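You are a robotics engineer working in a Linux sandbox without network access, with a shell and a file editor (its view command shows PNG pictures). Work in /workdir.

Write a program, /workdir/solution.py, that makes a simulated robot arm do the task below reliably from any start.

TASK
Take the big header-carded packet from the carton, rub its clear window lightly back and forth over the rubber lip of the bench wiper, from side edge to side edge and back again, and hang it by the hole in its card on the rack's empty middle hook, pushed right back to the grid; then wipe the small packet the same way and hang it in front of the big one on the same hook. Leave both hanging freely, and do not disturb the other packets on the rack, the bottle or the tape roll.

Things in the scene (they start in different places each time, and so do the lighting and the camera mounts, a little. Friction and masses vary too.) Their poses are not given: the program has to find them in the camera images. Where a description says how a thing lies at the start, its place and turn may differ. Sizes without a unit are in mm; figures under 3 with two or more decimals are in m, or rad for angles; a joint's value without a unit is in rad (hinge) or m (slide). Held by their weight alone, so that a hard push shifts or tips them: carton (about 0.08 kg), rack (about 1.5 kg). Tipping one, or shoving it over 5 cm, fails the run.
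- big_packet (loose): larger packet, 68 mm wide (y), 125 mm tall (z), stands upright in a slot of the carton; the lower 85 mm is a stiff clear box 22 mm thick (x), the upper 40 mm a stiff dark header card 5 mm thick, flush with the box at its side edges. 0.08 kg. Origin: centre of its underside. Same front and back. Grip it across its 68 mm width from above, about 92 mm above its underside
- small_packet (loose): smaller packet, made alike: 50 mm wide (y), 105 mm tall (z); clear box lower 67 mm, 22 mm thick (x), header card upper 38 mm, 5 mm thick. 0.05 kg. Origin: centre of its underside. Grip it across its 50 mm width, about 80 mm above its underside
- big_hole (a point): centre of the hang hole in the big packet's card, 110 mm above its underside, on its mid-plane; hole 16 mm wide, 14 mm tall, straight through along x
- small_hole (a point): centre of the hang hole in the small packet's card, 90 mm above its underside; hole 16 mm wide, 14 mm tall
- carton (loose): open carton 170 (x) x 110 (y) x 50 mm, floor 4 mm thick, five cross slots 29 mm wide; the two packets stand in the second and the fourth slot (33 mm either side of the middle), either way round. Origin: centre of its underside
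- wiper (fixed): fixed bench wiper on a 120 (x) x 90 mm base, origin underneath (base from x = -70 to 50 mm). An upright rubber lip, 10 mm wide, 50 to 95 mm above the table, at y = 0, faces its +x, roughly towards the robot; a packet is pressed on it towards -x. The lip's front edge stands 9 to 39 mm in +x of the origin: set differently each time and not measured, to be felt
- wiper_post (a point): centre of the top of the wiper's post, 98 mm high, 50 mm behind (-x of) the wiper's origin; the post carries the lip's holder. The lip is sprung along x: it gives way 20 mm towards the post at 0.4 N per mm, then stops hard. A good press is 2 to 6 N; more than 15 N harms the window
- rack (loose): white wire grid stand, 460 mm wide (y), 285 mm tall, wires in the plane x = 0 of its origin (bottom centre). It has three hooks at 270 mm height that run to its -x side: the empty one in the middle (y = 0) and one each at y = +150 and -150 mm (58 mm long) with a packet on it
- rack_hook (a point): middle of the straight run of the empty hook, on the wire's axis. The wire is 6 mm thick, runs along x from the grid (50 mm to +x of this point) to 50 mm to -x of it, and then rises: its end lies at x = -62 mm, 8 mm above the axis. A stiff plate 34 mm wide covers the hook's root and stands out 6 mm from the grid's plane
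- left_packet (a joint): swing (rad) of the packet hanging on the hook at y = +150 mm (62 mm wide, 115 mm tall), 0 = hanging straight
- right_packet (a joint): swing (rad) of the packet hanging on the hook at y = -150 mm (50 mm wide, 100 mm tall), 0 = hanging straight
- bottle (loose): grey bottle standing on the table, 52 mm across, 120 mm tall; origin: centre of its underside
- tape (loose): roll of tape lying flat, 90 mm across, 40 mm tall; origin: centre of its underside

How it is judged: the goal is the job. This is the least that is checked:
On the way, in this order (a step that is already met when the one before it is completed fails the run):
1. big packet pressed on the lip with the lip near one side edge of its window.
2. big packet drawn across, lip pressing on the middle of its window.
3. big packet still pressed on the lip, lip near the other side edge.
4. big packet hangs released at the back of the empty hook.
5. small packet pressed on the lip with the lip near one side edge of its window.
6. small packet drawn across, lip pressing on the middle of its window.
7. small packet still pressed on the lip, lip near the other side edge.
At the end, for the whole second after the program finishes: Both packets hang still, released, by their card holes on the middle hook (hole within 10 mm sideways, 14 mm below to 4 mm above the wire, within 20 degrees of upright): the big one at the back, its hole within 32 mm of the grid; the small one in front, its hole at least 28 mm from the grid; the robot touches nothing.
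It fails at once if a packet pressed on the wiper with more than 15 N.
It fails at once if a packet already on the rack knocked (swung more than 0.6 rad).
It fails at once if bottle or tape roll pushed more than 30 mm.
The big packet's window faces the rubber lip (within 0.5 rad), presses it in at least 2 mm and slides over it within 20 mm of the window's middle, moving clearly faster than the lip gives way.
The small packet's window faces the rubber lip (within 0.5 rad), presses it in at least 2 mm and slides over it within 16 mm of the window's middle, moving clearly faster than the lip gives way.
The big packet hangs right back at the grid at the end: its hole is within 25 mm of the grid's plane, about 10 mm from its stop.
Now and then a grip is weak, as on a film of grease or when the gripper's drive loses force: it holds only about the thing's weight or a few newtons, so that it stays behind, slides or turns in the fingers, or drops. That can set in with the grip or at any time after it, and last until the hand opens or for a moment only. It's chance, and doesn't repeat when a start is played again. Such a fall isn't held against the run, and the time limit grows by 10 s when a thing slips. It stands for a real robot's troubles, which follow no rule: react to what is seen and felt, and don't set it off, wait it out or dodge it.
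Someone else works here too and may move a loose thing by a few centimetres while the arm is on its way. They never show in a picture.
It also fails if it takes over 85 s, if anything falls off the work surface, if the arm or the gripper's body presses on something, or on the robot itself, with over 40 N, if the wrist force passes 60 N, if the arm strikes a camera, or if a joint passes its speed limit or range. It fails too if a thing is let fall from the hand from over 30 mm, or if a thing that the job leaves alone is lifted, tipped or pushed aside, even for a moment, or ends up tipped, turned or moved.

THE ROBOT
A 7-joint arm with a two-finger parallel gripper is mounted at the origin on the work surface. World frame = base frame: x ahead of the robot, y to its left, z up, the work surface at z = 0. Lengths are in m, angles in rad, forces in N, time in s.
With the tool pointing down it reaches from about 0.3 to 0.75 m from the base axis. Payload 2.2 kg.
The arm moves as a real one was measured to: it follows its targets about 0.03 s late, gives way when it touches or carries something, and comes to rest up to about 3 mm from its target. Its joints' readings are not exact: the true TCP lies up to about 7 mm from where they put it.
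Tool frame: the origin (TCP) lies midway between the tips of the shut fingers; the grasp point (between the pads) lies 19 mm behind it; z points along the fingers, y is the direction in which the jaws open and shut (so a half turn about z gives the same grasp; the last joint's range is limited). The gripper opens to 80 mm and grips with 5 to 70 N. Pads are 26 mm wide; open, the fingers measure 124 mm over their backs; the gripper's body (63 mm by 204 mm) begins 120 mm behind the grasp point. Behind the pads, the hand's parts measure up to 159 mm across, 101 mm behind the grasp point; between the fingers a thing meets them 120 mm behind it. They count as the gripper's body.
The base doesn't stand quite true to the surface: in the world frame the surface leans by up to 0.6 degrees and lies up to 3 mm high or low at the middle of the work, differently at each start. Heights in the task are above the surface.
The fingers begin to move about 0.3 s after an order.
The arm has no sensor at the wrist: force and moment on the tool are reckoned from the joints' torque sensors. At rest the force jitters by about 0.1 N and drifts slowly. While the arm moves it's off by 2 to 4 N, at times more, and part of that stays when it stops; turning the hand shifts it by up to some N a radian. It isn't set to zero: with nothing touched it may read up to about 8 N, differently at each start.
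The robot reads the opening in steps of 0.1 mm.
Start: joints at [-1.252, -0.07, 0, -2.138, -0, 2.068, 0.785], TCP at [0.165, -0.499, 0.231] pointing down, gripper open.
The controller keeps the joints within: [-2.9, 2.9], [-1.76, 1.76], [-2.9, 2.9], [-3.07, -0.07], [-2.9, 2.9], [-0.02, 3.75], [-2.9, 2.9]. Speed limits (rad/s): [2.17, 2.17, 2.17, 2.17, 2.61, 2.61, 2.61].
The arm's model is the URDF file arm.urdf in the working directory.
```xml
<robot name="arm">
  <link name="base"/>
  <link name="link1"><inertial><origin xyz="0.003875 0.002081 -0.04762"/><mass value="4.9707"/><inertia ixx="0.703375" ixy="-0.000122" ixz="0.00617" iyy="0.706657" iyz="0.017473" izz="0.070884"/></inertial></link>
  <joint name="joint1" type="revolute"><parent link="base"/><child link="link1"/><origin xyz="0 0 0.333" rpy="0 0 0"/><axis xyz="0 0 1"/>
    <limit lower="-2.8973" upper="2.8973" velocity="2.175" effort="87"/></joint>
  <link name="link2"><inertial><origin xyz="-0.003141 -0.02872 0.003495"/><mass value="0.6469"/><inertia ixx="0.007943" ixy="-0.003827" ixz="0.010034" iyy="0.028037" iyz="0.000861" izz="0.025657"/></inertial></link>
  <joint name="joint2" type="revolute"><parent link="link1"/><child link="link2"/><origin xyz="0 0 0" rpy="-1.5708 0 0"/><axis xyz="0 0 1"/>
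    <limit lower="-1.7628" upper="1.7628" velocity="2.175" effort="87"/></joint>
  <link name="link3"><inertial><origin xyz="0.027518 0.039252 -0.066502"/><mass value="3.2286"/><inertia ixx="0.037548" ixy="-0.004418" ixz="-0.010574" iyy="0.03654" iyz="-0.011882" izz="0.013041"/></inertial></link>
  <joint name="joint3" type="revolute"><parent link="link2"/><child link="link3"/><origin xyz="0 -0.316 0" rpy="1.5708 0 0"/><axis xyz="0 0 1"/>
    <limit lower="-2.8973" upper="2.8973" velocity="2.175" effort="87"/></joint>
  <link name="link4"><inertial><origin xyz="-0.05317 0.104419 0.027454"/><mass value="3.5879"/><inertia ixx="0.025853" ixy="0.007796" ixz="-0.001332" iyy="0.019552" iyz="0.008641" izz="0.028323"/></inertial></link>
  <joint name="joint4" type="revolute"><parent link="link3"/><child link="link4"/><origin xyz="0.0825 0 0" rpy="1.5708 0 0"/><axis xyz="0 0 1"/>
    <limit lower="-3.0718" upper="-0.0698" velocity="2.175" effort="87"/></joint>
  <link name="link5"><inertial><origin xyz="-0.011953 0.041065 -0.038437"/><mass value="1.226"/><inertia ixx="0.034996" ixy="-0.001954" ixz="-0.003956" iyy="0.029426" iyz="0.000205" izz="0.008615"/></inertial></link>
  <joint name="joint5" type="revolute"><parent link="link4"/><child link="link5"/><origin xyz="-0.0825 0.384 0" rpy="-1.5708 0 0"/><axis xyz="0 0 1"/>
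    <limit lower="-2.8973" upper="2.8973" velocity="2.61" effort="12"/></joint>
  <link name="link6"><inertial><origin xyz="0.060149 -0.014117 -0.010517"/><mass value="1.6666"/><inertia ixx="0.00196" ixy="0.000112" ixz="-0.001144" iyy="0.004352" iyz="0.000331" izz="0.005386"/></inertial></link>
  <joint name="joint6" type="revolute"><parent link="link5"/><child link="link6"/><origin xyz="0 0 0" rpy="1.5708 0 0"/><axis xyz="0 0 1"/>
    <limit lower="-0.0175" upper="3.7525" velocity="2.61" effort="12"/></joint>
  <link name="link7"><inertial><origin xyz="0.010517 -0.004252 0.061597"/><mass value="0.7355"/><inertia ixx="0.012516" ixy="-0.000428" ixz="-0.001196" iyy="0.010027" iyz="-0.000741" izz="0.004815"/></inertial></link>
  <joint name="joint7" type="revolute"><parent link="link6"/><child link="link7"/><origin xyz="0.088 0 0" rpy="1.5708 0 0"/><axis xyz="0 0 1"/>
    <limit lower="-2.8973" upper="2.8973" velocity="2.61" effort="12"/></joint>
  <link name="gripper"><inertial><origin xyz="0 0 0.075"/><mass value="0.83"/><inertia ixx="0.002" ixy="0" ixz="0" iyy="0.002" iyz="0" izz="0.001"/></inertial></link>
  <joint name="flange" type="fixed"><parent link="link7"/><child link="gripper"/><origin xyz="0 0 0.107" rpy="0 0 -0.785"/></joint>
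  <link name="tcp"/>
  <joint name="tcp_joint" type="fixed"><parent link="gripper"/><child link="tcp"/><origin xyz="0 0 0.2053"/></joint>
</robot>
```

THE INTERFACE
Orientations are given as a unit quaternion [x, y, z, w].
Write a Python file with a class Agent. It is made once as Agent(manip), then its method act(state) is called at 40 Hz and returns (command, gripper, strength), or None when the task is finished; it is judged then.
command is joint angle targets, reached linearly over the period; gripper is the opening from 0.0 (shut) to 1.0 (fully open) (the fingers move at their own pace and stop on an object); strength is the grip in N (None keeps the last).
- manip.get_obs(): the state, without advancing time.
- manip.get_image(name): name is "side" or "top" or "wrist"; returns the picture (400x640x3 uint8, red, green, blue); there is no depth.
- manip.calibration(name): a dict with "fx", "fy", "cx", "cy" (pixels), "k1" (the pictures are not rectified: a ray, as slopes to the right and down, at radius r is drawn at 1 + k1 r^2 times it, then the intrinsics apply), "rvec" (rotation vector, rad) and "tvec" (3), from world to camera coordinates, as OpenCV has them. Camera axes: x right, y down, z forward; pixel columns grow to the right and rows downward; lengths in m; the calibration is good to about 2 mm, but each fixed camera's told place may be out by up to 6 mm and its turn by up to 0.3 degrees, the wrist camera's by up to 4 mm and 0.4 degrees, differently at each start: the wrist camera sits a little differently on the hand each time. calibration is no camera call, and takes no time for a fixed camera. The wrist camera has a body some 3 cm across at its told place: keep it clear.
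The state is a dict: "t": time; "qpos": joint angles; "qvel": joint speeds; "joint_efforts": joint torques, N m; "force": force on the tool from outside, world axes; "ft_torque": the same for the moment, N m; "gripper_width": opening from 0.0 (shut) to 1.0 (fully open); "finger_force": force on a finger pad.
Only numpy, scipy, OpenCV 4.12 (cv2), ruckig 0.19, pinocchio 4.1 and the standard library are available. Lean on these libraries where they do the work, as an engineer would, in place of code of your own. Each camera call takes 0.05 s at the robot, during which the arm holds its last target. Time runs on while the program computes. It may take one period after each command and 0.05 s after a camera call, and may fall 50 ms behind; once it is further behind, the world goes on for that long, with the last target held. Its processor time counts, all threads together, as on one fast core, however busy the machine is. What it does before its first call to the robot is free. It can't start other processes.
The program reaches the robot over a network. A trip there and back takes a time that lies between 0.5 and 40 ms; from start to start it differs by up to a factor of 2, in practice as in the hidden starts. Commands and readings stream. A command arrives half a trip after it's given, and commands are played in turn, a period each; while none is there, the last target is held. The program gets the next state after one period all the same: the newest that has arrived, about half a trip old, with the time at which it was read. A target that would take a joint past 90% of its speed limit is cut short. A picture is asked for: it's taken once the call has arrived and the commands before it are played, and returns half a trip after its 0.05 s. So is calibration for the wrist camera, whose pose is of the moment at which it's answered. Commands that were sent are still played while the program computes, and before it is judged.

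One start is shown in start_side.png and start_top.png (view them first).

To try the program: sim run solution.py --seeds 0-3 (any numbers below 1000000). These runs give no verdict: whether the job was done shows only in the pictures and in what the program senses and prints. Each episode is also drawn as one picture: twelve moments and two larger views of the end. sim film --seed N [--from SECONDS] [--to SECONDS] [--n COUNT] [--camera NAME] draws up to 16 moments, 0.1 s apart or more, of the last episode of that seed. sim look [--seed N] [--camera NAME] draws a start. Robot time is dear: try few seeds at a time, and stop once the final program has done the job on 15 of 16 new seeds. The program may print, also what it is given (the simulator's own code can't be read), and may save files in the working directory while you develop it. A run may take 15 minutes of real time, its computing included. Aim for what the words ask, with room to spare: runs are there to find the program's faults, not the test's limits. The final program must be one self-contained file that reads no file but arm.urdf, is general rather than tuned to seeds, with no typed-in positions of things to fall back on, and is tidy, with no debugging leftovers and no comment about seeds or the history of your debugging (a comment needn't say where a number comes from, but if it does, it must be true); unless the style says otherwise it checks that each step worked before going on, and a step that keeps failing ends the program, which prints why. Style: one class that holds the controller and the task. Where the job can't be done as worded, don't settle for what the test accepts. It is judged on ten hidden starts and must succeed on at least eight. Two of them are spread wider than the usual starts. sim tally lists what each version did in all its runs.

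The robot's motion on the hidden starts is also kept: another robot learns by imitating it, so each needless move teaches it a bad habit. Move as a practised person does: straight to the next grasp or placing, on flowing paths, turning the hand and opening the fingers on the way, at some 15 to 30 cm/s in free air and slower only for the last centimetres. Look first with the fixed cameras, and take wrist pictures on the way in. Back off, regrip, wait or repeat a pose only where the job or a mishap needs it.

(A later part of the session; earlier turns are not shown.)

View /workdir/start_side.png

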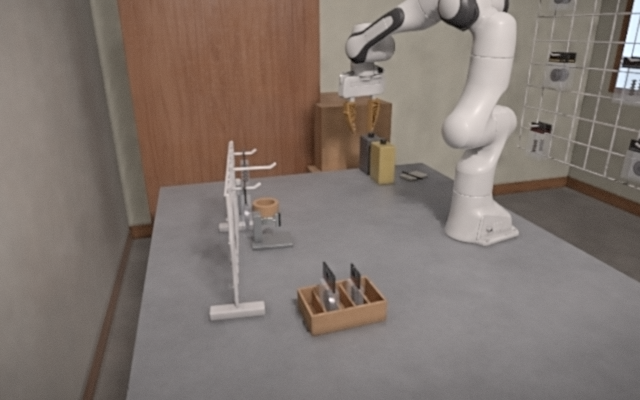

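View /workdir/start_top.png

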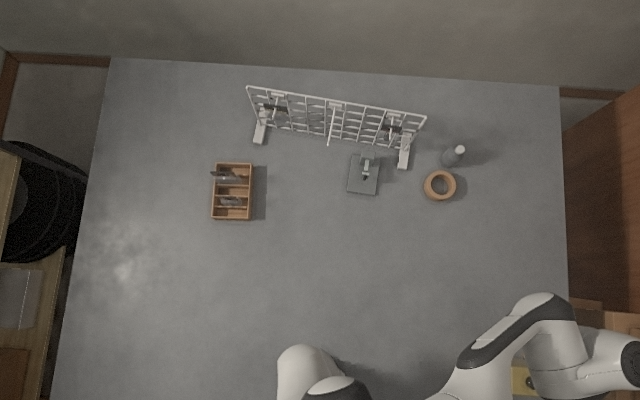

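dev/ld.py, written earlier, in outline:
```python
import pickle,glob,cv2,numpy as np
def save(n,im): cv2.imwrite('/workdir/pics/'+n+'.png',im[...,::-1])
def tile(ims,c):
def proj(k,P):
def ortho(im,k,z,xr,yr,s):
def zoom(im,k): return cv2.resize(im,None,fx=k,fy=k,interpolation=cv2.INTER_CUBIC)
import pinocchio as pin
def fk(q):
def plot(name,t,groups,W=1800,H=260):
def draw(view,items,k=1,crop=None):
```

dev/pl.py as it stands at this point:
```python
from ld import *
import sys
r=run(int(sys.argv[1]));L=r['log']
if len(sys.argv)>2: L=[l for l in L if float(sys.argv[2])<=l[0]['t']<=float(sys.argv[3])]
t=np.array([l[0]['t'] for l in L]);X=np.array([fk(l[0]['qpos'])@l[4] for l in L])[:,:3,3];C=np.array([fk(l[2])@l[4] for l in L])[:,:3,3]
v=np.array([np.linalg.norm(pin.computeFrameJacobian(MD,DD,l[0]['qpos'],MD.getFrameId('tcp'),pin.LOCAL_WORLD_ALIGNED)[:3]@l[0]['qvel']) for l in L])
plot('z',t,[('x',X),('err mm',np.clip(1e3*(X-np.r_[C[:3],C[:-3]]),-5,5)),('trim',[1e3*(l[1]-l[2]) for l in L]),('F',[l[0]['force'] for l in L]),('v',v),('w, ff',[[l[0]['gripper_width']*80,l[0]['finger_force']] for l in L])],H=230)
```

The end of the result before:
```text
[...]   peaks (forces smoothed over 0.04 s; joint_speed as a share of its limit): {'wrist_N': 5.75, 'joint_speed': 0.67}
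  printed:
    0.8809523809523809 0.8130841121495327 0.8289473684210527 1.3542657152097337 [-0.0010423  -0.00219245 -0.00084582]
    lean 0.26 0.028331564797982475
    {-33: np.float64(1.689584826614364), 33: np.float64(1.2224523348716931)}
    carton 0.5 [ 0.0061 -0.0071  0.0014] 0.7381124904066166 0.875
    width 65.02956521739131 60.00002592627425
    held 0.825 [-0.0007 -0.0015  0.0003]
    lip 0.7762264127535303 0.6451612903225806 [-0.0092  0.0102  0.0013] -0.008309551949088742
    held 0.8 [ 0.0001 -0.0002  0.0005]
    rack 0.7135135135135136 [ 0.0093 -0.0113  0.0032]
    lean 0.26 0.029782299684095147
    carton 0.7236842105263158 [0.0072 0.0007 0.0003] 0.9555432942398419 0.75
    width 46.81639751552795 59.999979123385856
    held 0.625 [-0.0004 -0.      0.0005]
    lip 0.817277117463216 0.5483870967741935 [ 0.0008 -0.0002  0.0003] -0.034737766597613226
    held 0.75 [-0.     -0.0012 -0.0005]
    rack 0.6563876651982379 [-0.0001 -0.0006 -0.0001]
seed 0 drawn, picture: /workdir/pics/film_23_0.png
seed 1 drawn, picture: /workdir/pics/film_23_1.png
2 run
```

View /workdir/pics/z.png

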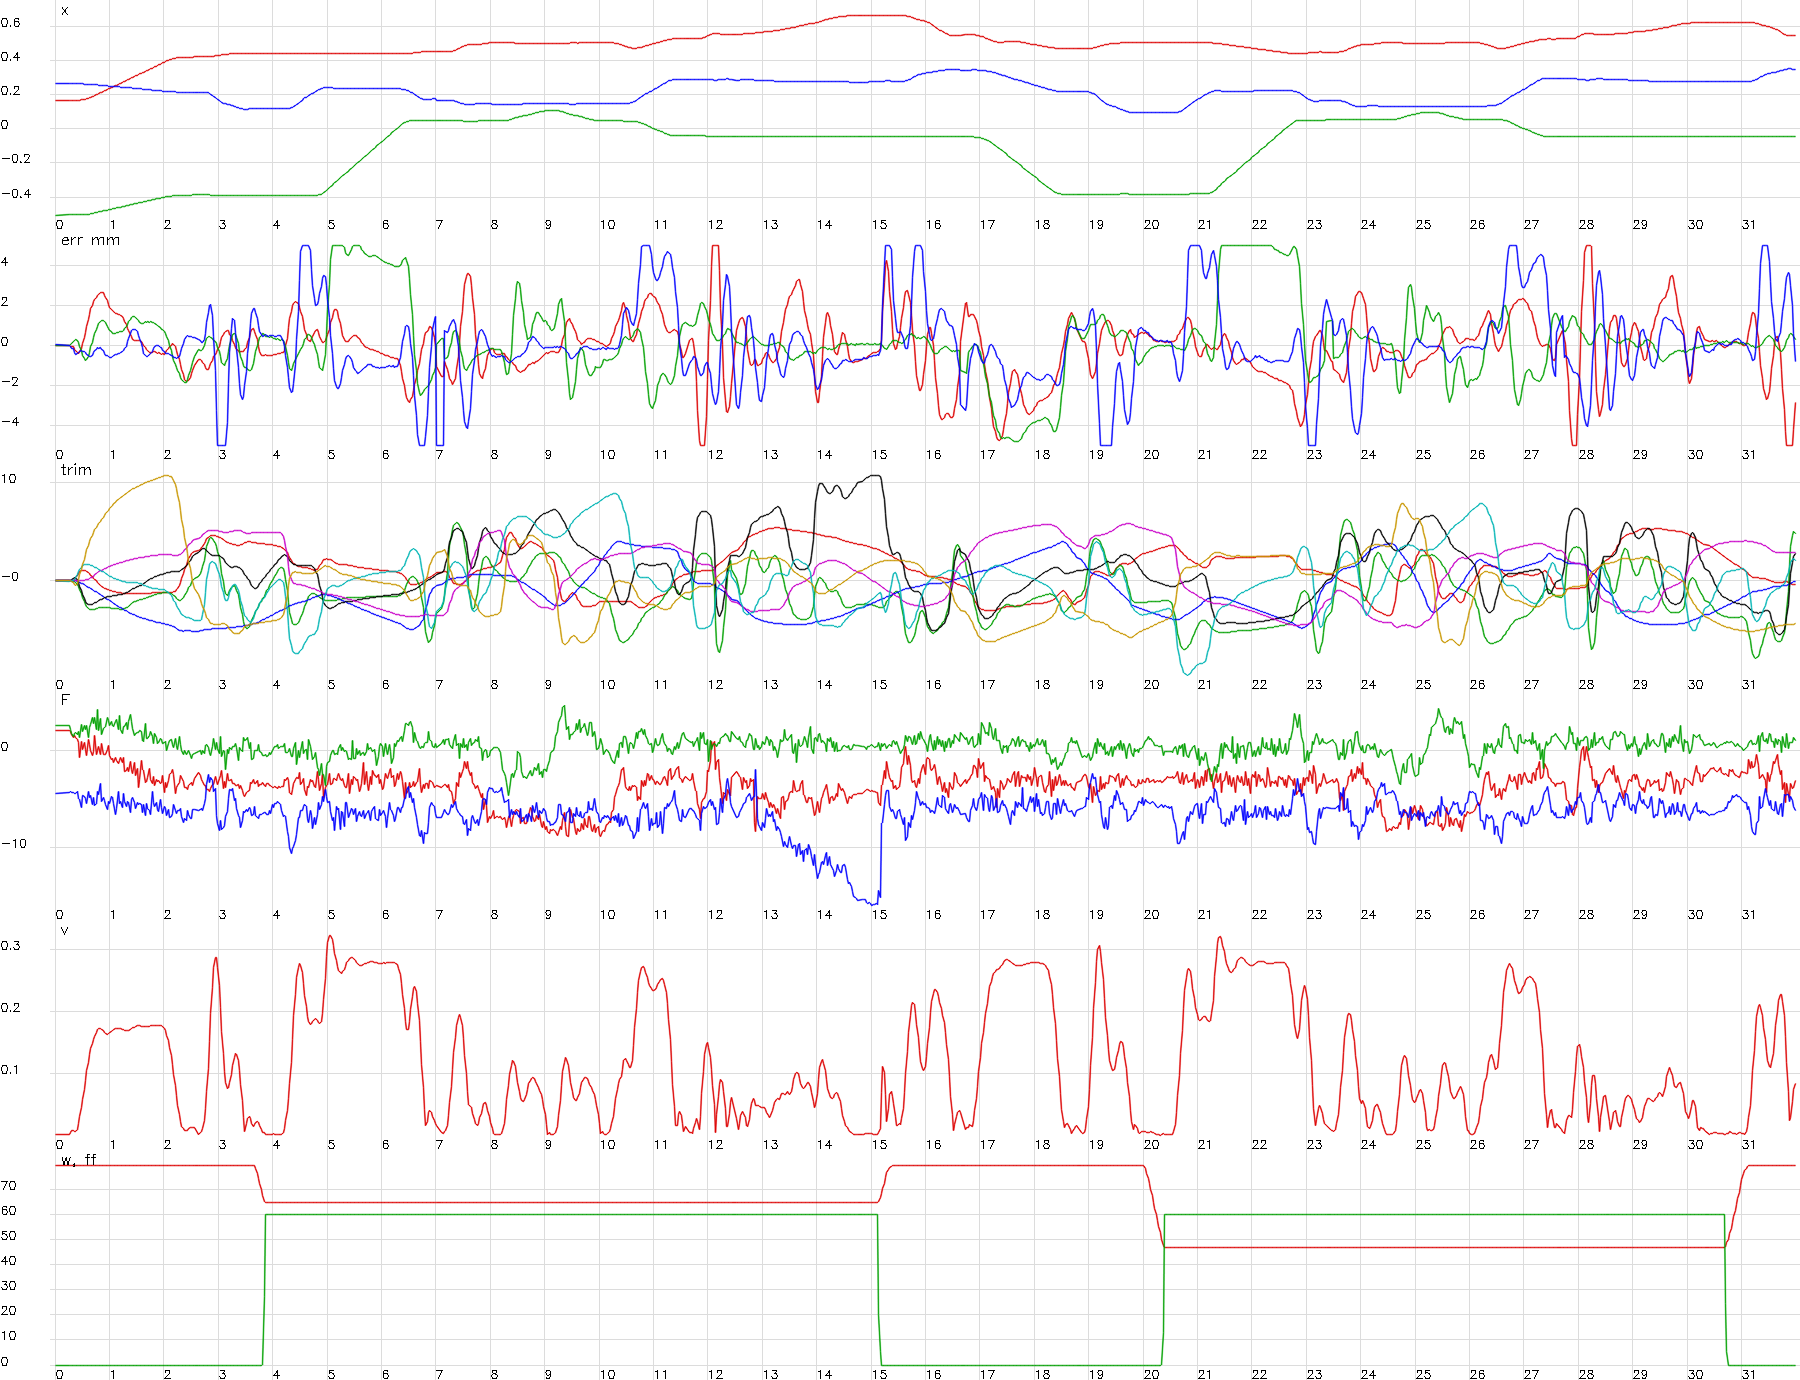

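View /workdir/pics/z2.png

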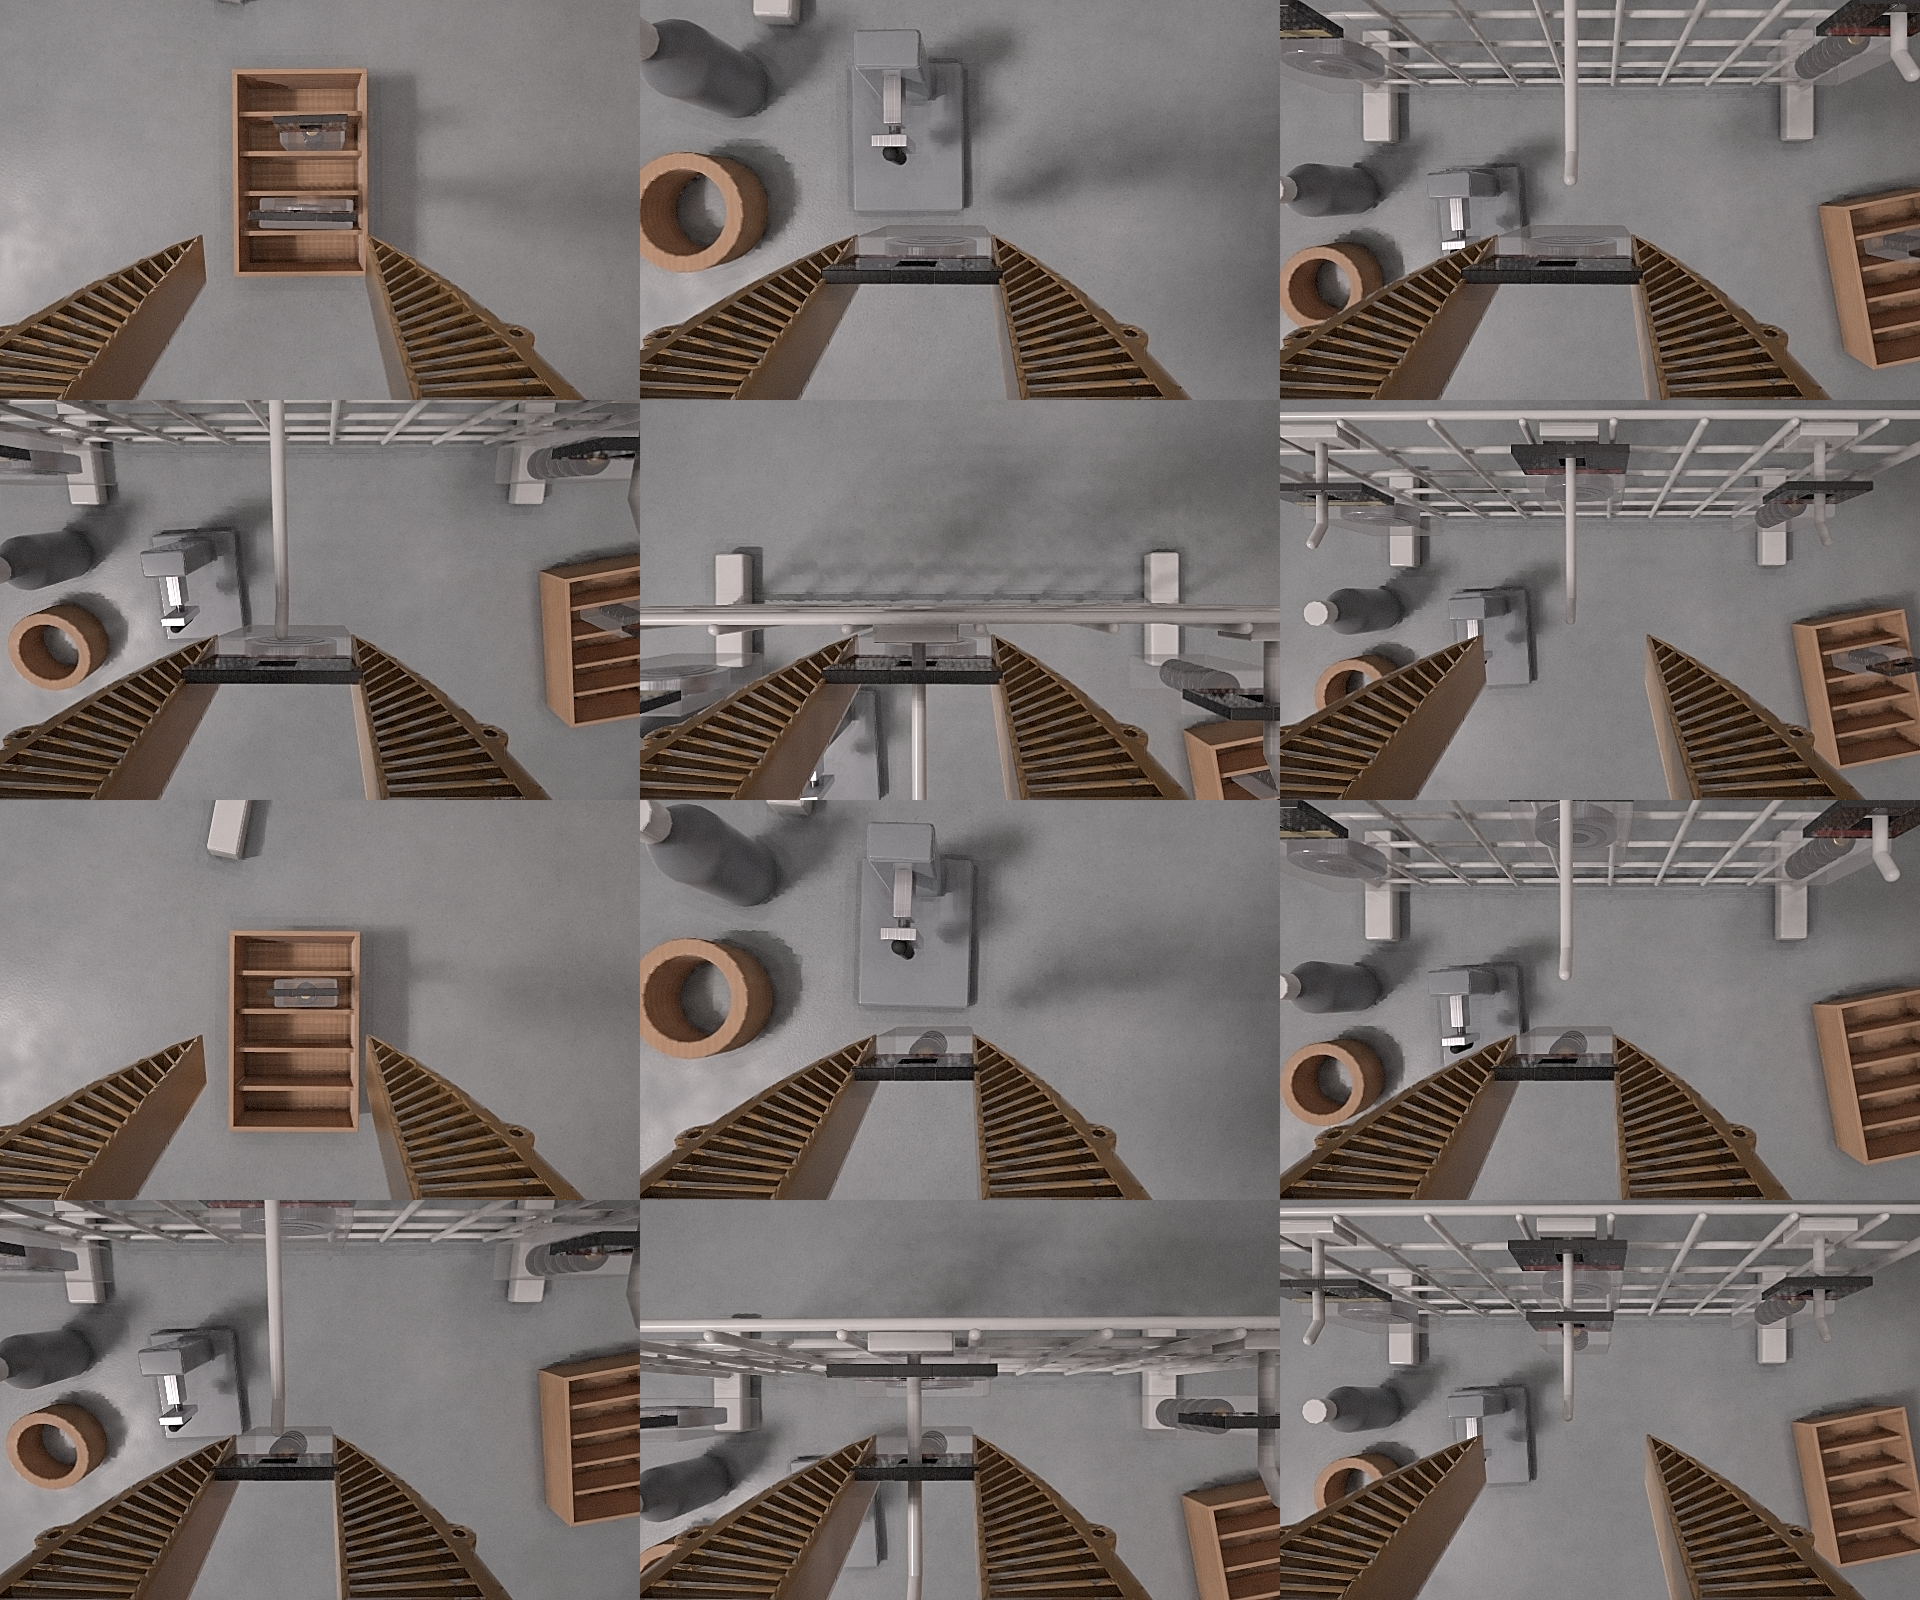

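```bash
cd /workdir/dev; python3 -c "
from ld import *
g=lambda im:(255*(im/255.)**.7).astype('u1')
save('z2',tile([zoom(g(run(n)['pics'][i]['im'][215:300,170:380]),4) for n in (0,1) for i in (3,4,5,9,10,11)],2))"; python3 pl.py 1
```

View /workdir/pics/z2.png

View /workdir/pics/film_23_1.png

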